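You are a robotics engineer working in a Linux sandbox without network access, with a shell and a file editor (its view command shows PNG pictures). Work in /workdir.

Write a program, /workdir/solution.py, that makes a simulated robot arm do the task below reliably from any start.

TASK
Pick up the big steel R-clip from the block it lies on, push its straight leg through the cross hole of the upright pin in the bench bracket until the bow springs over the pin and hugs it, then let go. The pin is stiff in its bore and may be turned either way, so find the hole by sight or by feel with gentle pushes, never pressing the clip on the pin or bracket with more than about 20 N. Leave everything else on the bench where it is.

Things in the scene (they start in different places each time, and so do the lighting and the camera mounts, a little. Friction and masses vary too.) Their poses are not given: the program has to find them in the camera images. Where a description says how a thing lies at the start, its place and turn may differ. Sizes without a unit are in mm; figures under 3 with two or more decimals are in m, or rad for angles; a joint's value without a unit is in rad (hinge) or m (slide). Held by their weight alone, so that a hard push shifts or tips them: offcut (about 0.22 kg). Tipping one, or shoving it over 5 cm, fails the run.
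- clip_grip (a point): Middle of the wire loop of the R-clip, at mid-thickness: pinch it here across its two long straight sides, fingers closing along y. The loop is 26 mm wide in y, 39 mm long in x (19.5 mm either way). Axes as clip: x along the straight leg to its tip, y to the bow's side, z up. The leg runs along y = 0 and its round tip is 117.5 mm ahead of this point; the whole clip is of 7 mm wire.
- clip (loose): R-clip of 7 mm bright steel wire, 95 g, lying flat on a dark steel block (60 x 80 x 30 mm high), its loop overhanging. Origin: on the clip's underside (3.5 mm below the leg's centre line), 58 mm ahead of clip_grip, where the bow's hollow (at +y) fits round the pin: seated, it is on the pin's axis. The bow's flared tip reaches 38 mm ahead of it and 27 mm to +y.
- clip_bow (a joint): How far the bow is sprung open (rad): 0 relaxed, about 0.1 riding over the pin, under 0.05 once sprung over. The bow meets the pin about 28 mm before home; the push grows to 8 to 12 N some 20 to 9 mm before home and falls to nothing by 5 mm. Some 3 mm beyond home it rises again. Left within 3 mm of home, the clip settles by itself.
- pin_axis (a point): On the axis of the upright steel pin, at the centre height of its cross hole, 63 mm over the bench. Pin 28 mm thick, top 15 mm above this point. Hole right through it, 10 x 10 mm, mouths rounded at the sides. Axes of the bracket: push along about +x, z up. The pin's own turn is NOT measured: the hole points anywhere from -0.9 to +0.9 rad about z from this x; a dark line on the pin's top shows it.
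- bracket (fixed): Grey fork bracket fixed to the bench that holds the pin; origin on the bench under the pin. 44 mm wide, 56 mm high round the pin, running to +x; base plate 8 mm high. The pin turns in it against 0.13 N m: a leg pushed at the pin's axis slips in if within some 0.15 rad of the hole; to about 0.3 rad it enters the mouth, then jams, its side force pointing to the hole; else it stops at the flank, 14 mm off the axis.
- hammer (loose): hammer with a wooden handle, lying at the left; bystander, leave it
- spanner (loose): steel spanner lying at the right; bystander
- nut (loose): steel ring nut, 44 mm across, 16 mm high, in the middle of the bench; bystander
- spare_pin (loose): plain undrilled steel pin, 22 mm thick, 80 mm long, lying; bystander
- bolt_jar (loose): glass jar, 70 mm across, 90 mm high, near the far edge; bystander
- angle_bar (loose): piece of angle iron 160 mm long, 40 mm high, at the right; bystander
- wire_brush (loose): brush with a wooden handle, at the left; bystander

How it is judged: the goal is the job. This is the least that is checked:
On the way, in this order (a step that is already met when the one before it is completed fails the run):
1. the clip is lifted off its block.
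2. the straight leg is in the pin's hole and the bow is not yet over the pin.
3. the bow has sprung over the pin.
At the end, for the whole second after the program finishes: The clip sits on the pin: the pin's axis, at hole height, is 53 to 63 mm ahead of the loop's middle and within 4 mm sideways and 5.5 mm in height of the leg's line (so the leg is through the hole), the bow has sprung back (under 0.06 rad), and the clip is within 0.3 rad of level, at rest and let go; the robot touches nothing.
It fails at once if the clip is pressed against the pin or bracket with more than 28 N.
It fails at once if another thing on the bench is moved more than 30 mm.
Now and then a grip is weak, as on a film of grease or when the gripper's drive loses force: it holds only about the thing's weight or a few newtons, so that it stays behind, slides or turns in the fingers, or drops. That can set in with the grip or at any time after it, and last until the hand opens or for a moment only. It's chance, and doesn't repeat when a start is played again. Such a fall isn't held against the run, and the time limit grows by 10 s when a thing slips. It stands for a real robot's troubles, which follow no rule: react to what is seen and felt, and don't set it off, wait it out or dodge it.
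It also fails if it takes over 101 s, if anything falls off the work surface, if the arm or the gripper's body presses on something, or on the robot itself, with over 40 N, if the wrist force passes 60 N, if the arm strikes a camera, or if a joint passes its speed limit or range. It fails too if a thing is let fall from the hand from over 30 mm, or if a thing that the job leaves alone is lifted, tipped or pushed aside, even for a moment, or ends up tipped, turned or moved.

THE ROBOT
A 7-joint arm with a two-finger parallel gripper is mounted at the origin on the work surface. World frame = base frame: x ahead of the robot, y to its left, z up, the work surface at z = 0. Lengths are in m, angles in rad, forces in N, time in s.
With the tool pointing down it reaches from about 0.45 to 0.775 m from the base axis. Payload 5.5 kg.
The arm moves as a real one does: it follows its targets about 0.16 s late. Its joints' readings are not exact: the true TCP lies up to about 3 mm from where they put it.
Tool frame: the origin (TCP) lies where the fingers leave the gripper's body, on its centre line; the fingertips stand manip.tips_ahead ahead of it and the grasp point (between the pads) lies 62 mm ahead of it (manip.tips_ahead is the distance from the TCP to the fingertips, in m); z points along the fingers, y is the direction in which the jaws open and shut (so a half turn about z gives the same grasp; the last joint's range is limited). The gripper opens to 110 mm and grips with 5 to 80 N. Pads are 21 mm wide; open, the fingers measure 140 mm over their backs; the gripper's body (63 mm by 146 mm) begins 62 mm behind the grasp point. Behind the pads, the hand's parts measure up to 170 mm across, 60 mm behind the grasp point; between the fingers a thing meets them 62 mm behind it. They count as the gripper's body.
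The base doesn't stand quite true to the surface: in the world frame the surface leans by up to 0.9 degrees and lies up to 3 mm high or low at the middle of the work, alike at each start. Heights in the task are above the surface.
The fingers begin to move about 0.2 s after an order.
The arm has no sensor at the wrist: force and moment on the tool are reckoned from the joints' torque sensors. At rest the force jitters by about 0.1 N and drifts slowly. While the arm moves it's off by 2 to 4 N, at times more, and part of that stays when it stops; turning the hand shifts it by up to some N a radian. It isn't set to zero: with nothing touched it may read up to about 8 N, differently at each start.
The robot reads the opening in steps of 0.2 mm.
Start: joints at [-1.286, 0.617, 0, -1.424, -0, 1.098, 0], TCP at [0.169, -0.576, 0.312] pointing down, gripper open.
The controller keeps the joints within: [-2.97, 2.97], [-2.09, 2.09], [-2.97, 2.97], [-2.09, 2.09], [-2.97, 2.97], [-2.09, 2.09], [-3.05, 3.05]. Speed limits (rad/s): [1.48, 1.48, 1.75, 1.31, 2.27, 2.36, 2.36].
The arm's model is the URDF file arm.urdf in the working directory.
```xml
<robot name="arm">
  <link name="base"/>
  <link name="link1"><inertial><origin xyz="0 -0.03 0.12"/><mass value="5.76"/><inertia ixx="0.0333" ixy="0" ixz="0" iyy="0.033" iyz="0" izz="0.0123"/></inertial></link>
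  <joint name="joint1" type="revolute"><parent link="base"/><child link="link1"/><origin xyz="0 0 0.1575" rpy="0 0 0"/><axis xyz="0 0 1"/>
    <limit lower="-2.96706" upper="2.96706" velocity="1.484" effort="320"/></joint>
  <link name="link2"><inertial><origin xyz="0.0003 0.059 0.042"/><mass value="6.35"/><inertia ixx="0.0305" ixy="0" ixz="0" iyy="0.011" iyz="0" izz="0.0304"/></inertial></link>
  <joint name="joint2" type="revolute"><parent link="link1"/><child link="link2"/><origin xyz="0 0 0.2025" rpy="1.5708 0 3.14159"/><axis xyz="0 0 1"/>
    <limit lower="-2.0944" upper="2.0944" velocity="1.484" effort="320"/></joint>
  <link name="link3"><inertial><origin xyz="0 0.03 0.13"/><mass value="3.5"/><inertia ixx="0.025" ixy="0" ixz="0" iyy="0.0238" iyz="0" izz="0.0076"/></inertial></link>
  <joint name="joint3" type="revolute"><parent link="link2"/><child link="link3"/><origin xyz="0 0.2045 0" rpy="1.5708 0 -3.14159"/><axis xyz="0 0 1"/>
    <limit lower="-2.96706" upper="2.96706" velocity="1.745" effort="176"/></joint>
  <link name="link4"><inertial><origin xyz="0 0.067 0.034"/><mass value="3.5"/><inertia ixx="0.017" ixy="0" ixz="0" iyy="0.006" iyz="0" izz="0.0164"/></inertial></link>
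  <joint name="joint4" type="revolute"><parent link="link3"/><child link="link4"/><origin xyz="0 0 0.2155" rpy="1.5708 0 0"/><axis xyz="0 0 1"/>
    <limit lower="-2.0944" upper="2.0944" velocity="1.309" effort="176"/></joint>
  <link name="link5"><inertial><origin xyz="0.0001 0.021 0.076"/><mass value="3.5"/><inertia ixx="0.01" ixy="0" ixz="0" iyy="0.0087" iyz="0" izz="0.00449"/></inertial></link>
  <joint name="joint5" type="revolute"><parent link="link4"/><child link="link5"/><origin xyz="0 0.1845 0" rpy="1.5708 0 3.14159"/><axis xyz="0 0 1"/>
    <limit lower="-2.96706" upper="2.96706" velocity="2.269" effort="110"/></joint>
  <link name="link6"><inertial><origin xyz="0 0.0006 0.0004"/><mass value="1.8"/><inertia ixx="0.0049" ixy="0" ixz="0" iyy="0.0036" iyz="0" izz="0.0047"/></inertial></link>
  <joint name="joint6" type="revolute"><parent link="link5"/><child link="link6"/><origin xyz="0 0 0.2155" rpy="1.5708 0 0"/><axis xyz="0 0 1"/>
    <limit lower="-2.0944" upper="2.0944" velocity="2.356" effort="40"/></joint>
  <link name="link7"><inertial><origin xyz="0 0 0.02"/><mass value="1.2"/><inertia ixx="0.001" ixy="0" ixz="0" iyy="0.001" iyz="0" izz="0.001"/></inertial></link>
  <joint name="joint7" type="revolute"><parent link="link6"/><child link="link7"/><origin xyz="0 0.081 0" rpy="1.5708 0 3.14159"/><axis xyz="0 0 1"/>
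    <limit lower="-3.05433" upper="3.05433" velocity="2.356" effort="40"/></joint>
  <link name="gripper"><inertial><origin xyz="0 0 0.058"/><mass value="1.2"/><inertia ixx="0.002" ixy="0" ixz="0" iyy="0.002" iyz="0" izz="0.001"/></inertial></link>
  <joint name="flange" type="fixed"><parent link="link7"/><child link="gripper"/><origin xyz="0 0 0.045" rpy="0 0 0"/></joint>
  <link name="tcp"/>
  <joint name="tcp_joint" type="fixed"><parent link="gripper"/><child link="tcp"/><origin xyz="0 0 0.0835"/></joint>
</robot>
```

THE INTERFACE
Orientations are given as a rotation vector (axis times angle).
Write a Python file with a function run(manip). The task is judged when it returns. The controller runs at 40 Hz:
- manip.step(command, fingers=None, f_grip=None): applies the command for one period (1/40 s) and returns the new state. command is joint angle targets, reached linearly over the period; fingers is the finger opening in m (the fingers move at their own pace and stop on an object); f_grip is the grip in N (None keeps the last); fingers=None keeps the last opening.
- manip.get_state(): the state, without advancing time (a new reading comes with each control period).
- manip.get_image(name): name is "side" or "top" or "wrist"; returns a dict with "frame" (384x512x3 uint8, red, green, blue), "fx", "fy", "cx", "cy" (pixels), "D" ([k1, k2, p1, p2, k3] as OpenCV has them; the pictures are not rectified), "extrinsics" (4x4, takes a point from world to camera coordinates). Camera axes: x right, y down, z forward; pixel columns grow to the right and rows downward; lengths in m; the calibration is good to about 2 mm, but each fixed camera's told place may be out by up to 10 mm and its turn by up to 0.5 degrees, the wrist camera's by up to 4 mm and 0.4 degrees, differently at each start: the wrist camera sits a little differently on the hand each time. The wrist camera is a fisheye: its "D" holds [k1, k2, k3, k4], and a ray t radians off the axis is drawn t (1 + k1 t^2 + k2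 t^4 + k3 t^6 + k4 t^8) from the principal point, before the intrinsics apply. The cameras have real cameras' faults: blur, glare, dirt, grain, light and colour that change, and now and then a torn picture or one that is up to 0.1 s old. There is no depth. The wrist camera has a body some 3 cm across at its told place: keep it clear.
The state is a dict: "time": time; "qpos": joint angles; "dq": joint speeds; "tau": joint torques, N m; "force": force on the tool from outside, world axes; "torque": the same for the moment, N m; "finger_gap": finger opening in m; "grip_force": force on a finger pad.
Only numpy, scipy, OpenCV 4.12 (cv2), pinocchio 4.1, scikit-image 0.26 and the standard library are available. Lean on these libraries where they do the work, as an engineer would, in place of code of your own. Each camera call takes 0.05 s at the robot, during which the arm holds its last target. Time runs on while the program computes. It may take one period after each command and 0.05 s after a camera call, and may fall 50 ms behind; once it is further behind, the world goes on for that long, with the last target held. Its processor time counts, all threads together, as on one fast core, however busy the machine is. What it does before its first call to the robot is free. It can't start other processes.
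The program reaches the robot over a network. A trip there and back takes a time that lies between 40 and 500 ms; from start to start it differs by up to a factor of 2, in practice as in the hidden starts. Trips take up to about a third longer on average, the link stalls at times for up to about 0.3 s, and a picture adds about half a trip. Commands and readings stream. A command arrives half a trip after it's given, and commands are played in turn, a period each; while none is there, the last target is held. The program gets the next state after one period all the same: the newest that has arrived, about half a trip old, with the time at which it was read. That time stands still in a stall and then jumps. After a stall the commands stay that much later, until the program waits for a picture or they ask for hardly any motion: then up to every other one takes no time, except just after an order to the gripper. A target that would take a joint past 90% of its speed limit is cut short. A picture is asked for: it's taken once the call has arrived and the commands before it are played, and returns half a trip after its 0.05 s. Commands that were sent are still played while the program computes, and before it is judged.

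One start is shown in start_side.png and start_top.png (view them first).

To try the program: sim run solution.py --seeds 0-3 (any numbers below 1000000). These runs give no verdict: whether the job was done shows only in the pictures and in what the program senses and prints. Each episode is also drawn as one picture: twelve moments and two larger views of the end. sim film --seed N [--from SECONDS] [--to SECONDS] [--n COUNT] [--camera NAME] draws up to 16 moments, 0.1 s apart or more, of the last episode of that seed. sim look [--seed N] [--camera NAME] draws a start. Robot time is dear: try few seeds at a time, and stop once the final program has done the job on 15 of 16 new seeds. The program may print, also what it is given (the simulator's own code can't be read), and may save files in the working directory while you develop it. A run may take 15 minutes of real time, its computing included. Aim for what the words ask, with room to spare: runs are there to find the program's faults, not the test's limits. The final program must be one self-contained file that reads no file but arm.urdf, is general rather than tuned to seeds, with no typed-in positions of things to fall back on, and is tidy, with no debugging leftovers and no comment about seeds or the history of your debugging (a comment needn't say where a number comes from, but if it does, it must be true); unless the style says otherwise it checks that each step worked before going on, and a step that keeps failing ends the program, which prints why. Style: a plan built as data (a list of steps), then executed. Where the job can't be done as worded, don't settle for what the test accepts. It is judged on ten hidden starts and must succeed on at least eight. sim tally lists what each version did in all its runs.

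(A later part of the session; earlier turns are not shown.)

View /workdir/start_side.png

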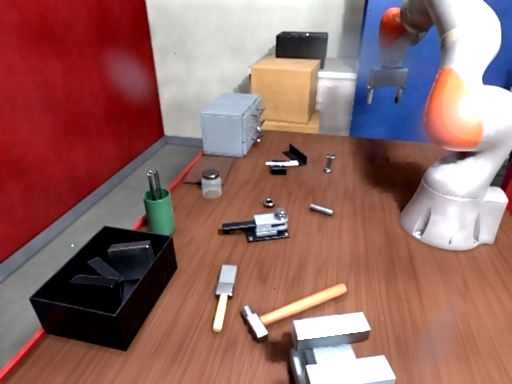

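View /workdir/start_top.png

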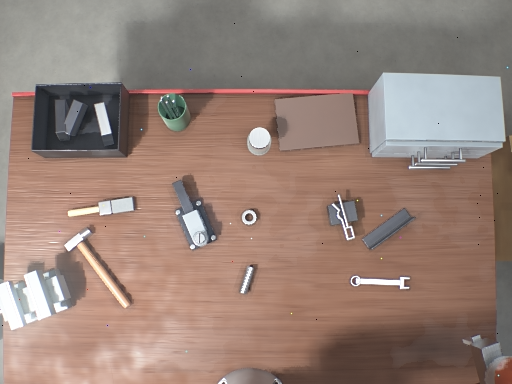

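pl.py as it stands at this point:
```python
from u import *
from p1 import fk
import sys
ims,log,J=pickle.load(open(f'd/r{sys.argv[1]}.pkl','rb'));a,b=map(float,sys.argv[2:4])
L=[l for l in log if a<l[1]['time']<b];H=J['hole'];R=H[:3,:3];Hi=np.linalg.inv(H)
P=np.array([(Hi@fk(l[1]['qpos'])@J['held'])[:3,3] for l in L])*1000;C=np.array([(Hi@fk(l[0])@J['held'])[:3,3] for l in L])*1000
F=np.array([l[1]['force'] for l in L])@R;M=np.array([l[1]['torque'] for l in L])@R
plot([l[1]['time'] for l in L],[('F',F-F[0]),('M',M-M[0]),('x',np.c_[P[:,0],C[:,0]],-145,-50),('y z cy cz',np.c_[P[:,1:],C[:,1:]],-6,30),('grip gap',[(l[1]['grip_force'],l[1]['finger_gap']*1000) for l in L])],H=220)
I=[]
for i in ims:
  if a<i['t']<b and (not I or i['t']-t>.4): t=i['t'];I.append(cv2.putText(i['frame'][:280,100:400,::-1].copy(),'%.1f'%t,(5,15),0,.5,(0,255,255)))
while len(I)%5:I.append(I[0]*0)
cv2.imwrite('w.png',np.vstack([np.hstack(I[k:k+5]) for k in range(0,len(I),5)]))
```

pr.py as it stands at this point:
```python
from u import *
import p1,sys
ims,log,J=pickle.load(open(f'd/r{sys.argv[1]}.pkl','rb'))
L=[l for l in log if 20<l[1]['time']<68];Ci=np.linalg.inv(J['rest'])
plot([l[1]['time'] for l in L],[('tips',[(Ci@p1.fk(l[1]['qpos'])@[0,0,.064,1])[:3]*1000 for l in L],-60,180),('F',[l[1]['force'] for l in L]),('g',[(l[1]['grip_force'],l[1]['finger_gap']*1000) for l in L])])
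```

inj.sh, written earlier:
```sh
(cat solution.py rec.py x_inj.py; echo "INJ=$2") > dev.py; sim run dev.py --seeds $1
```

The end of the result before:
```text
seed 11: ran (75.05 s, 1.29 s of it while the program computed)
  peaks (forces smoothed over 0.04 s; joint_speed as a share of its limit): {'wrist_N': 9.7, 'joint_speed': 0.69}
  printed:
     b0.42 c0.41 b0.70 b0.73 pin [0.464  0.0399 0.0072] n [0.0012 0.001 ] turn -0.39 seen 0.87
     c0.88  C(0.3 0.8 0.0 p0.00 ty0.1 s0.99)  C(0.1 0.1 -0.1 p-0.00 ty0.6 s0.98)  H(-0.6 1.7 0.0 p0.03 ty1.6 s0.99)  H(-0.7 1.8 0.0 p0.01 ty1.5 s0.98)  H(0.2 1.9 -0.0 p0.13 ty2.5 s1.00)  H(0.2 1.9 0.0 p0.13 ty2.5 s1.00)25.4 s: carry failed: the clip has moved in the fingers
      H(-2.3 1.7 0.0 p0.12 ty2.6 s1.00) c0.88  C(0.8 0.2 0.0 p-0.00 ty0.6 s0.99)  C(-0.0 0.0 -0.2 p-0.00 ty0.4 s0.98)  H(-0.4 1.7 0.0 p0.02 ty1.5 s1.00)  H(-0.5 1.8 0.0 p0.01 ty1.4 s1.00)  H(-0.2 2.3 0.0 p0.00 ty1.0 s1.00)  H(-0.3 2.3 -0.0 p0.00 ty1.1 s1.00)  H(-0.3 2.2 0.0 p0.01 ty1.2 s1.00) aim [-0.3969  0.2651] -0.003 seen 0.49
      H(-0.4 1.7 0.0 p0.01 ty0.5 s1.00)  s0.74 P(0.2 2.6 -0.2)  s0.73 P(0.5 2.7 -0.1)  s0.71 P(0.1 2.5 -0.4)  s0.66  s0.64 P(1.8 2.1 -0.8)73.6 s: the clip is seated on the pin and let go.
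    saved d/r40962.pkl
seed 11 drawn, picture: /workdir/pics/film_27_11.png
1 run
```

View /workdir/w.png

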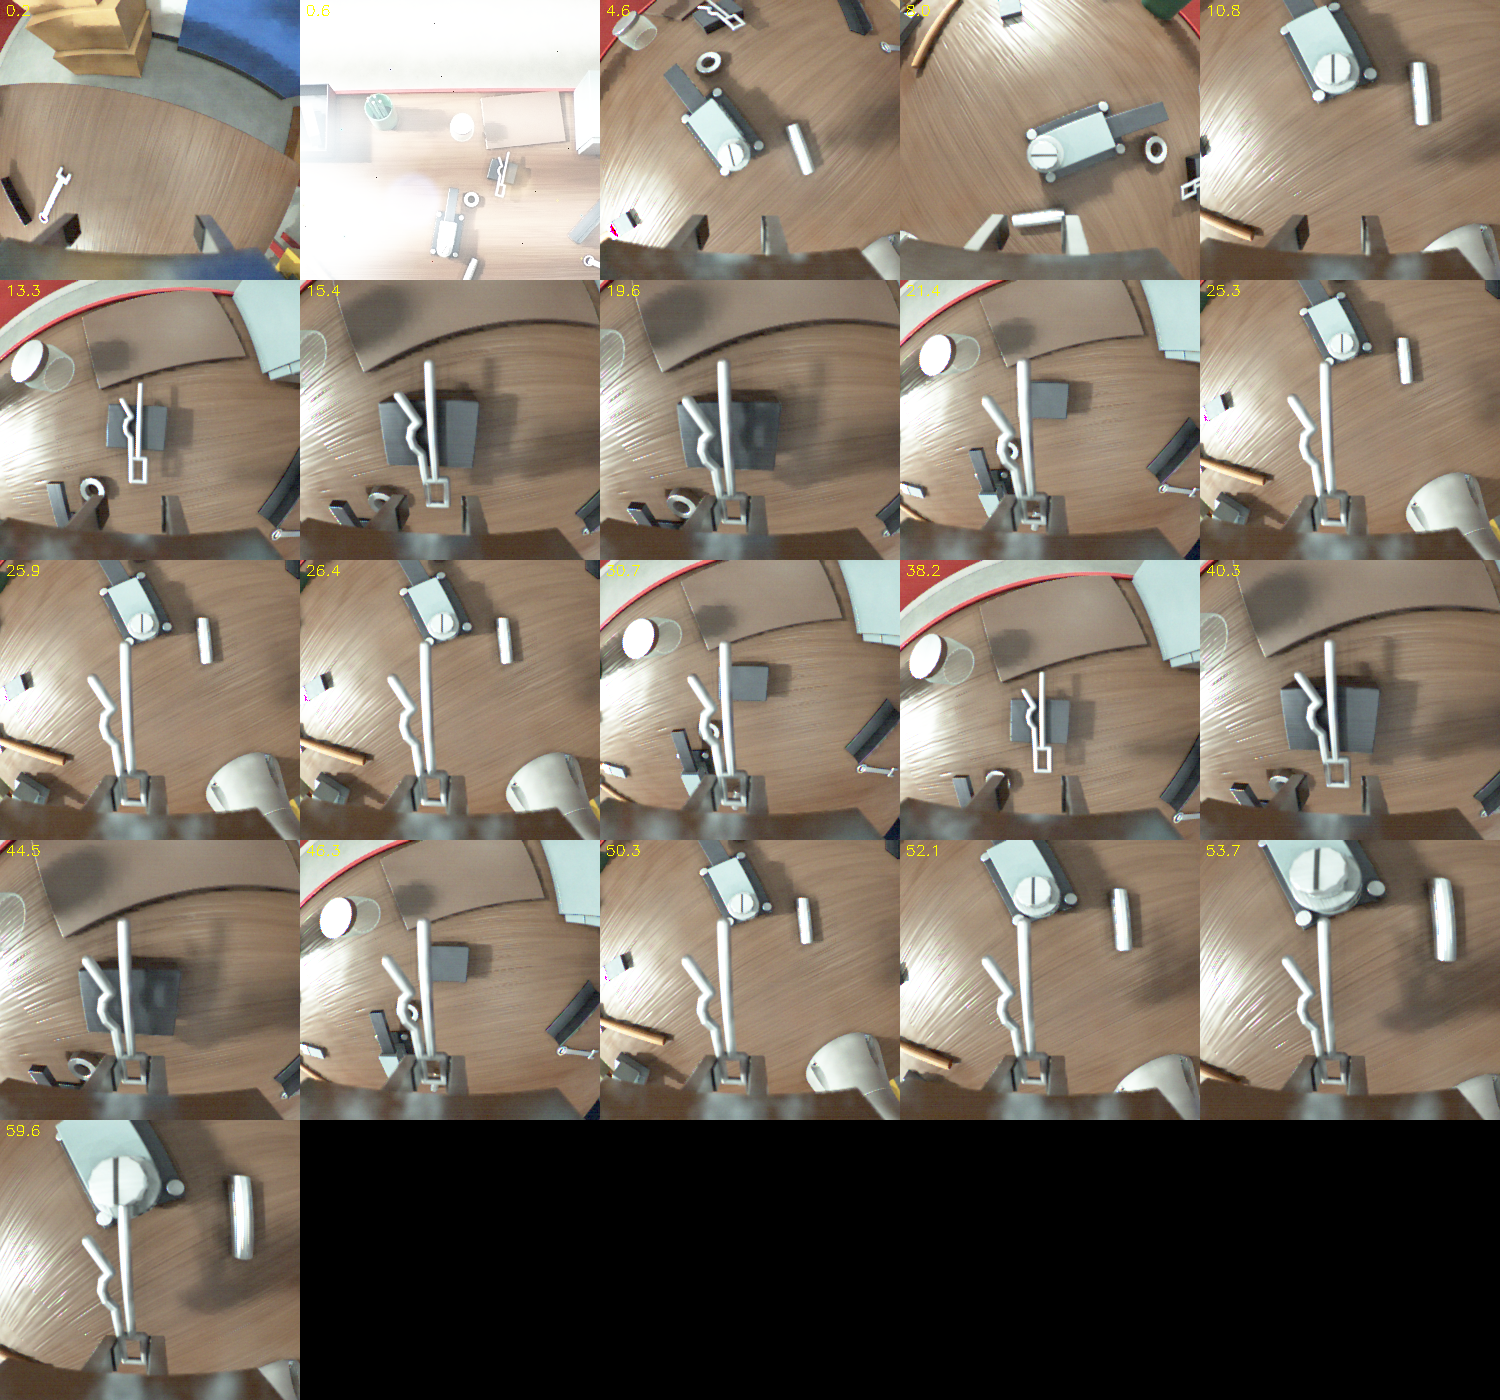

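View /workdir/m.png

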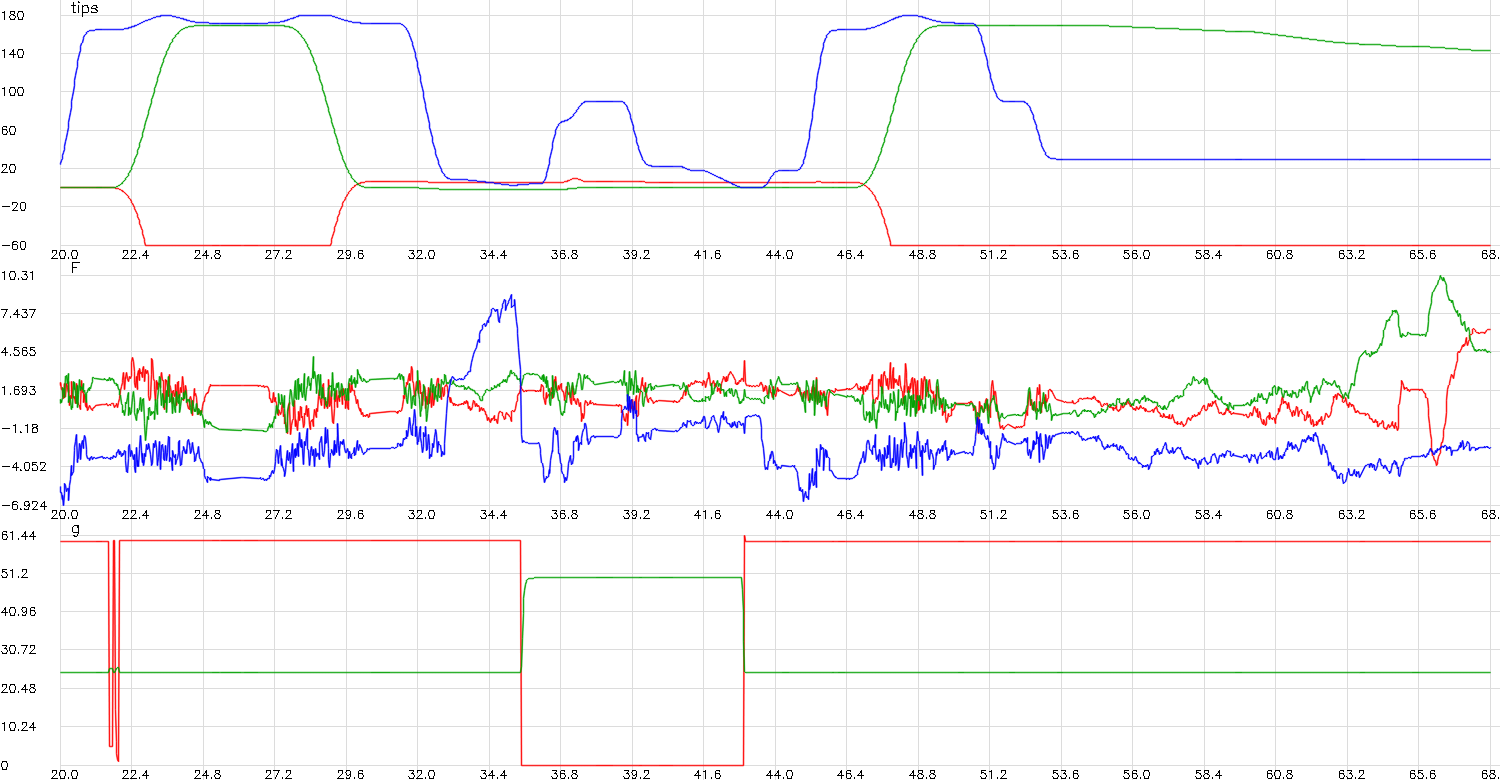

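```bash
cd /workdir; sh inj.sh 12 "('carry',.1,.16,dict(fingers=.02588,f_grip=5.))
_gi=_Rec.get_image
def _g(s,n):
    i=_gi(s,n);return dict(i,frame=i['frame']*0+255) if n=='top' else i
_Rec.get_image=_g" | tee o.txt; n=$(grep -o 'd/r[0-9]*' o.txt | tr -dc 0-9); python pl.py $n 0 52; python pr.py $n
```

View /workdir/w.png

View /workdir/m.png

```text
seed 12: ran (79.83 s, 1.85 s of it while the program computed)
  peaks (forces smoothed over 0.04 s; joint_speed as a share of its limit): {'wrist_N': 12.24, 'joint_speed': 0.69}
  printed:
     b0.00 c0.000.2 s: survey failed: poor matches for the bracket (0.00) or the clip (0.00)
     b0.46 c0.74 b0.64 b0.63 pin [ 0.5349 -0.2679  0.0084] n [-0.0006  0.0026] turn -0.44 seen 0.90
     c0.86  C(-0.3 -0.4 0.0 p-0.00 ty1.0 s0.99)  C(-0.4 -0.1 -0.5 p0.00 ty0.0 s0.99)  H(-0.5 -0.3 0.0 p-0.02 ty0.2 s0.99)  H(-0.3 -0.1 0.0 p-0.02 ty0.5 s0.99)  H(-0.7 0.6 0.0 p0.21 ty-0.0 s0.87)  H(-2.6 0.8 0.0 p0.24 ty0.3 s0.93)26.6 s: carry failed: the clip has moved in the fingers
      H(3.1 0.8 0.0 p0.08 ty1.8 s1.00) c0.86  C(0.8 0.0 0.0 p0.00 ty1.0 s0.99)  C(-0.3 -0.1 -0.5 p0.00 ty0.0 s0.99)  H(-0.5 -0.3 0.0 p-0.02 ty0.2 s0.99)  H(-0.3 -0.1 0.0 p-0.02 ty0.4 s0.99)  H(-0.2 0.5 0.0 p0.01 ty1.5 s1.00)  H(-0.2 0.6 0.0 p0.01 ty1.4 s1.00)  H(-0.4 0.6 0.0 p0.00 ty1.1 s1.00) aim [-0.8171 -0.1772] 0.007 seen 0.84
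      H(-0.3 0.0 0.0 p0.01 ty0.6 s1.00)  s0.67 P(-0.8 1.1 0.7)  s0.64 P(-0.5 1.2 0.9)  s0.67 P(-0.7 0.6 0.3)  s0.84 P(0.9 -0.1 -1.9)78.4 s: the clip is seated on the pin and let go.
    saved d/r19427.pkl
seed 12 drawn, picture: /workdir/pics/film_28_12.png
1 run
```

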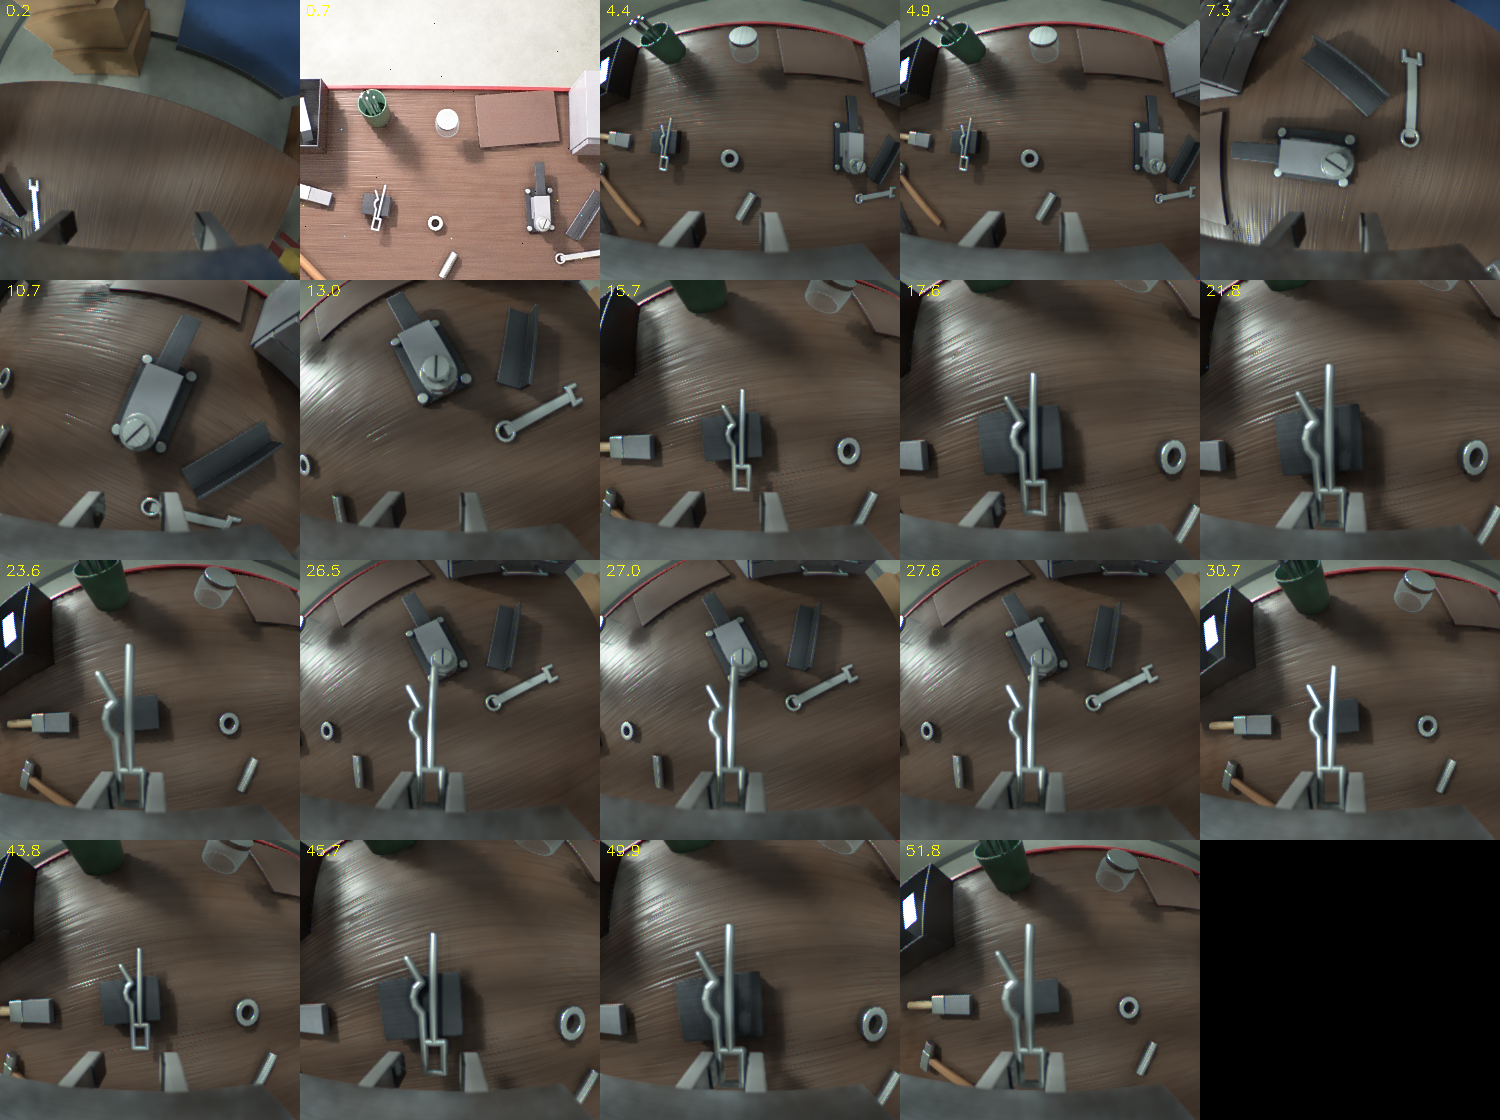

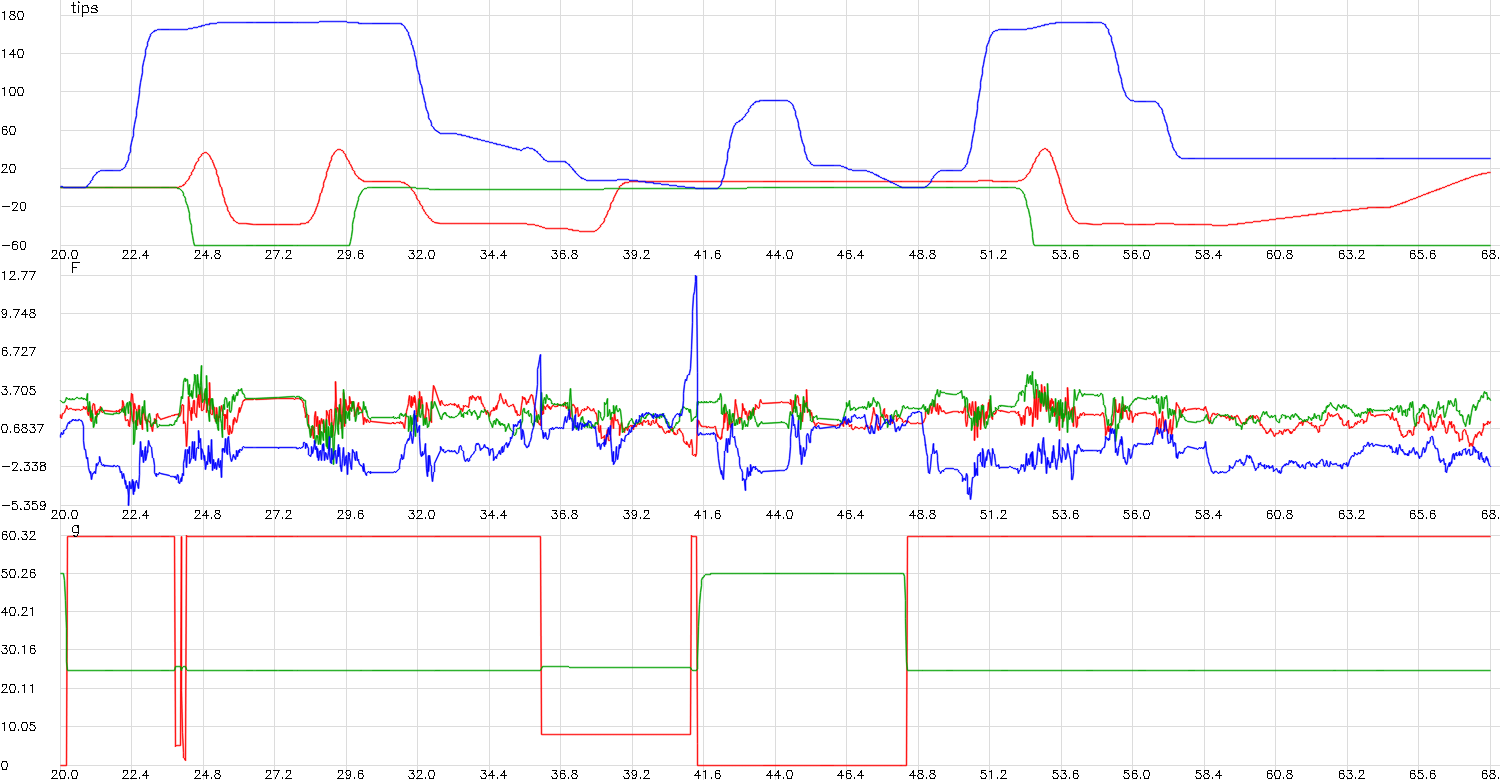

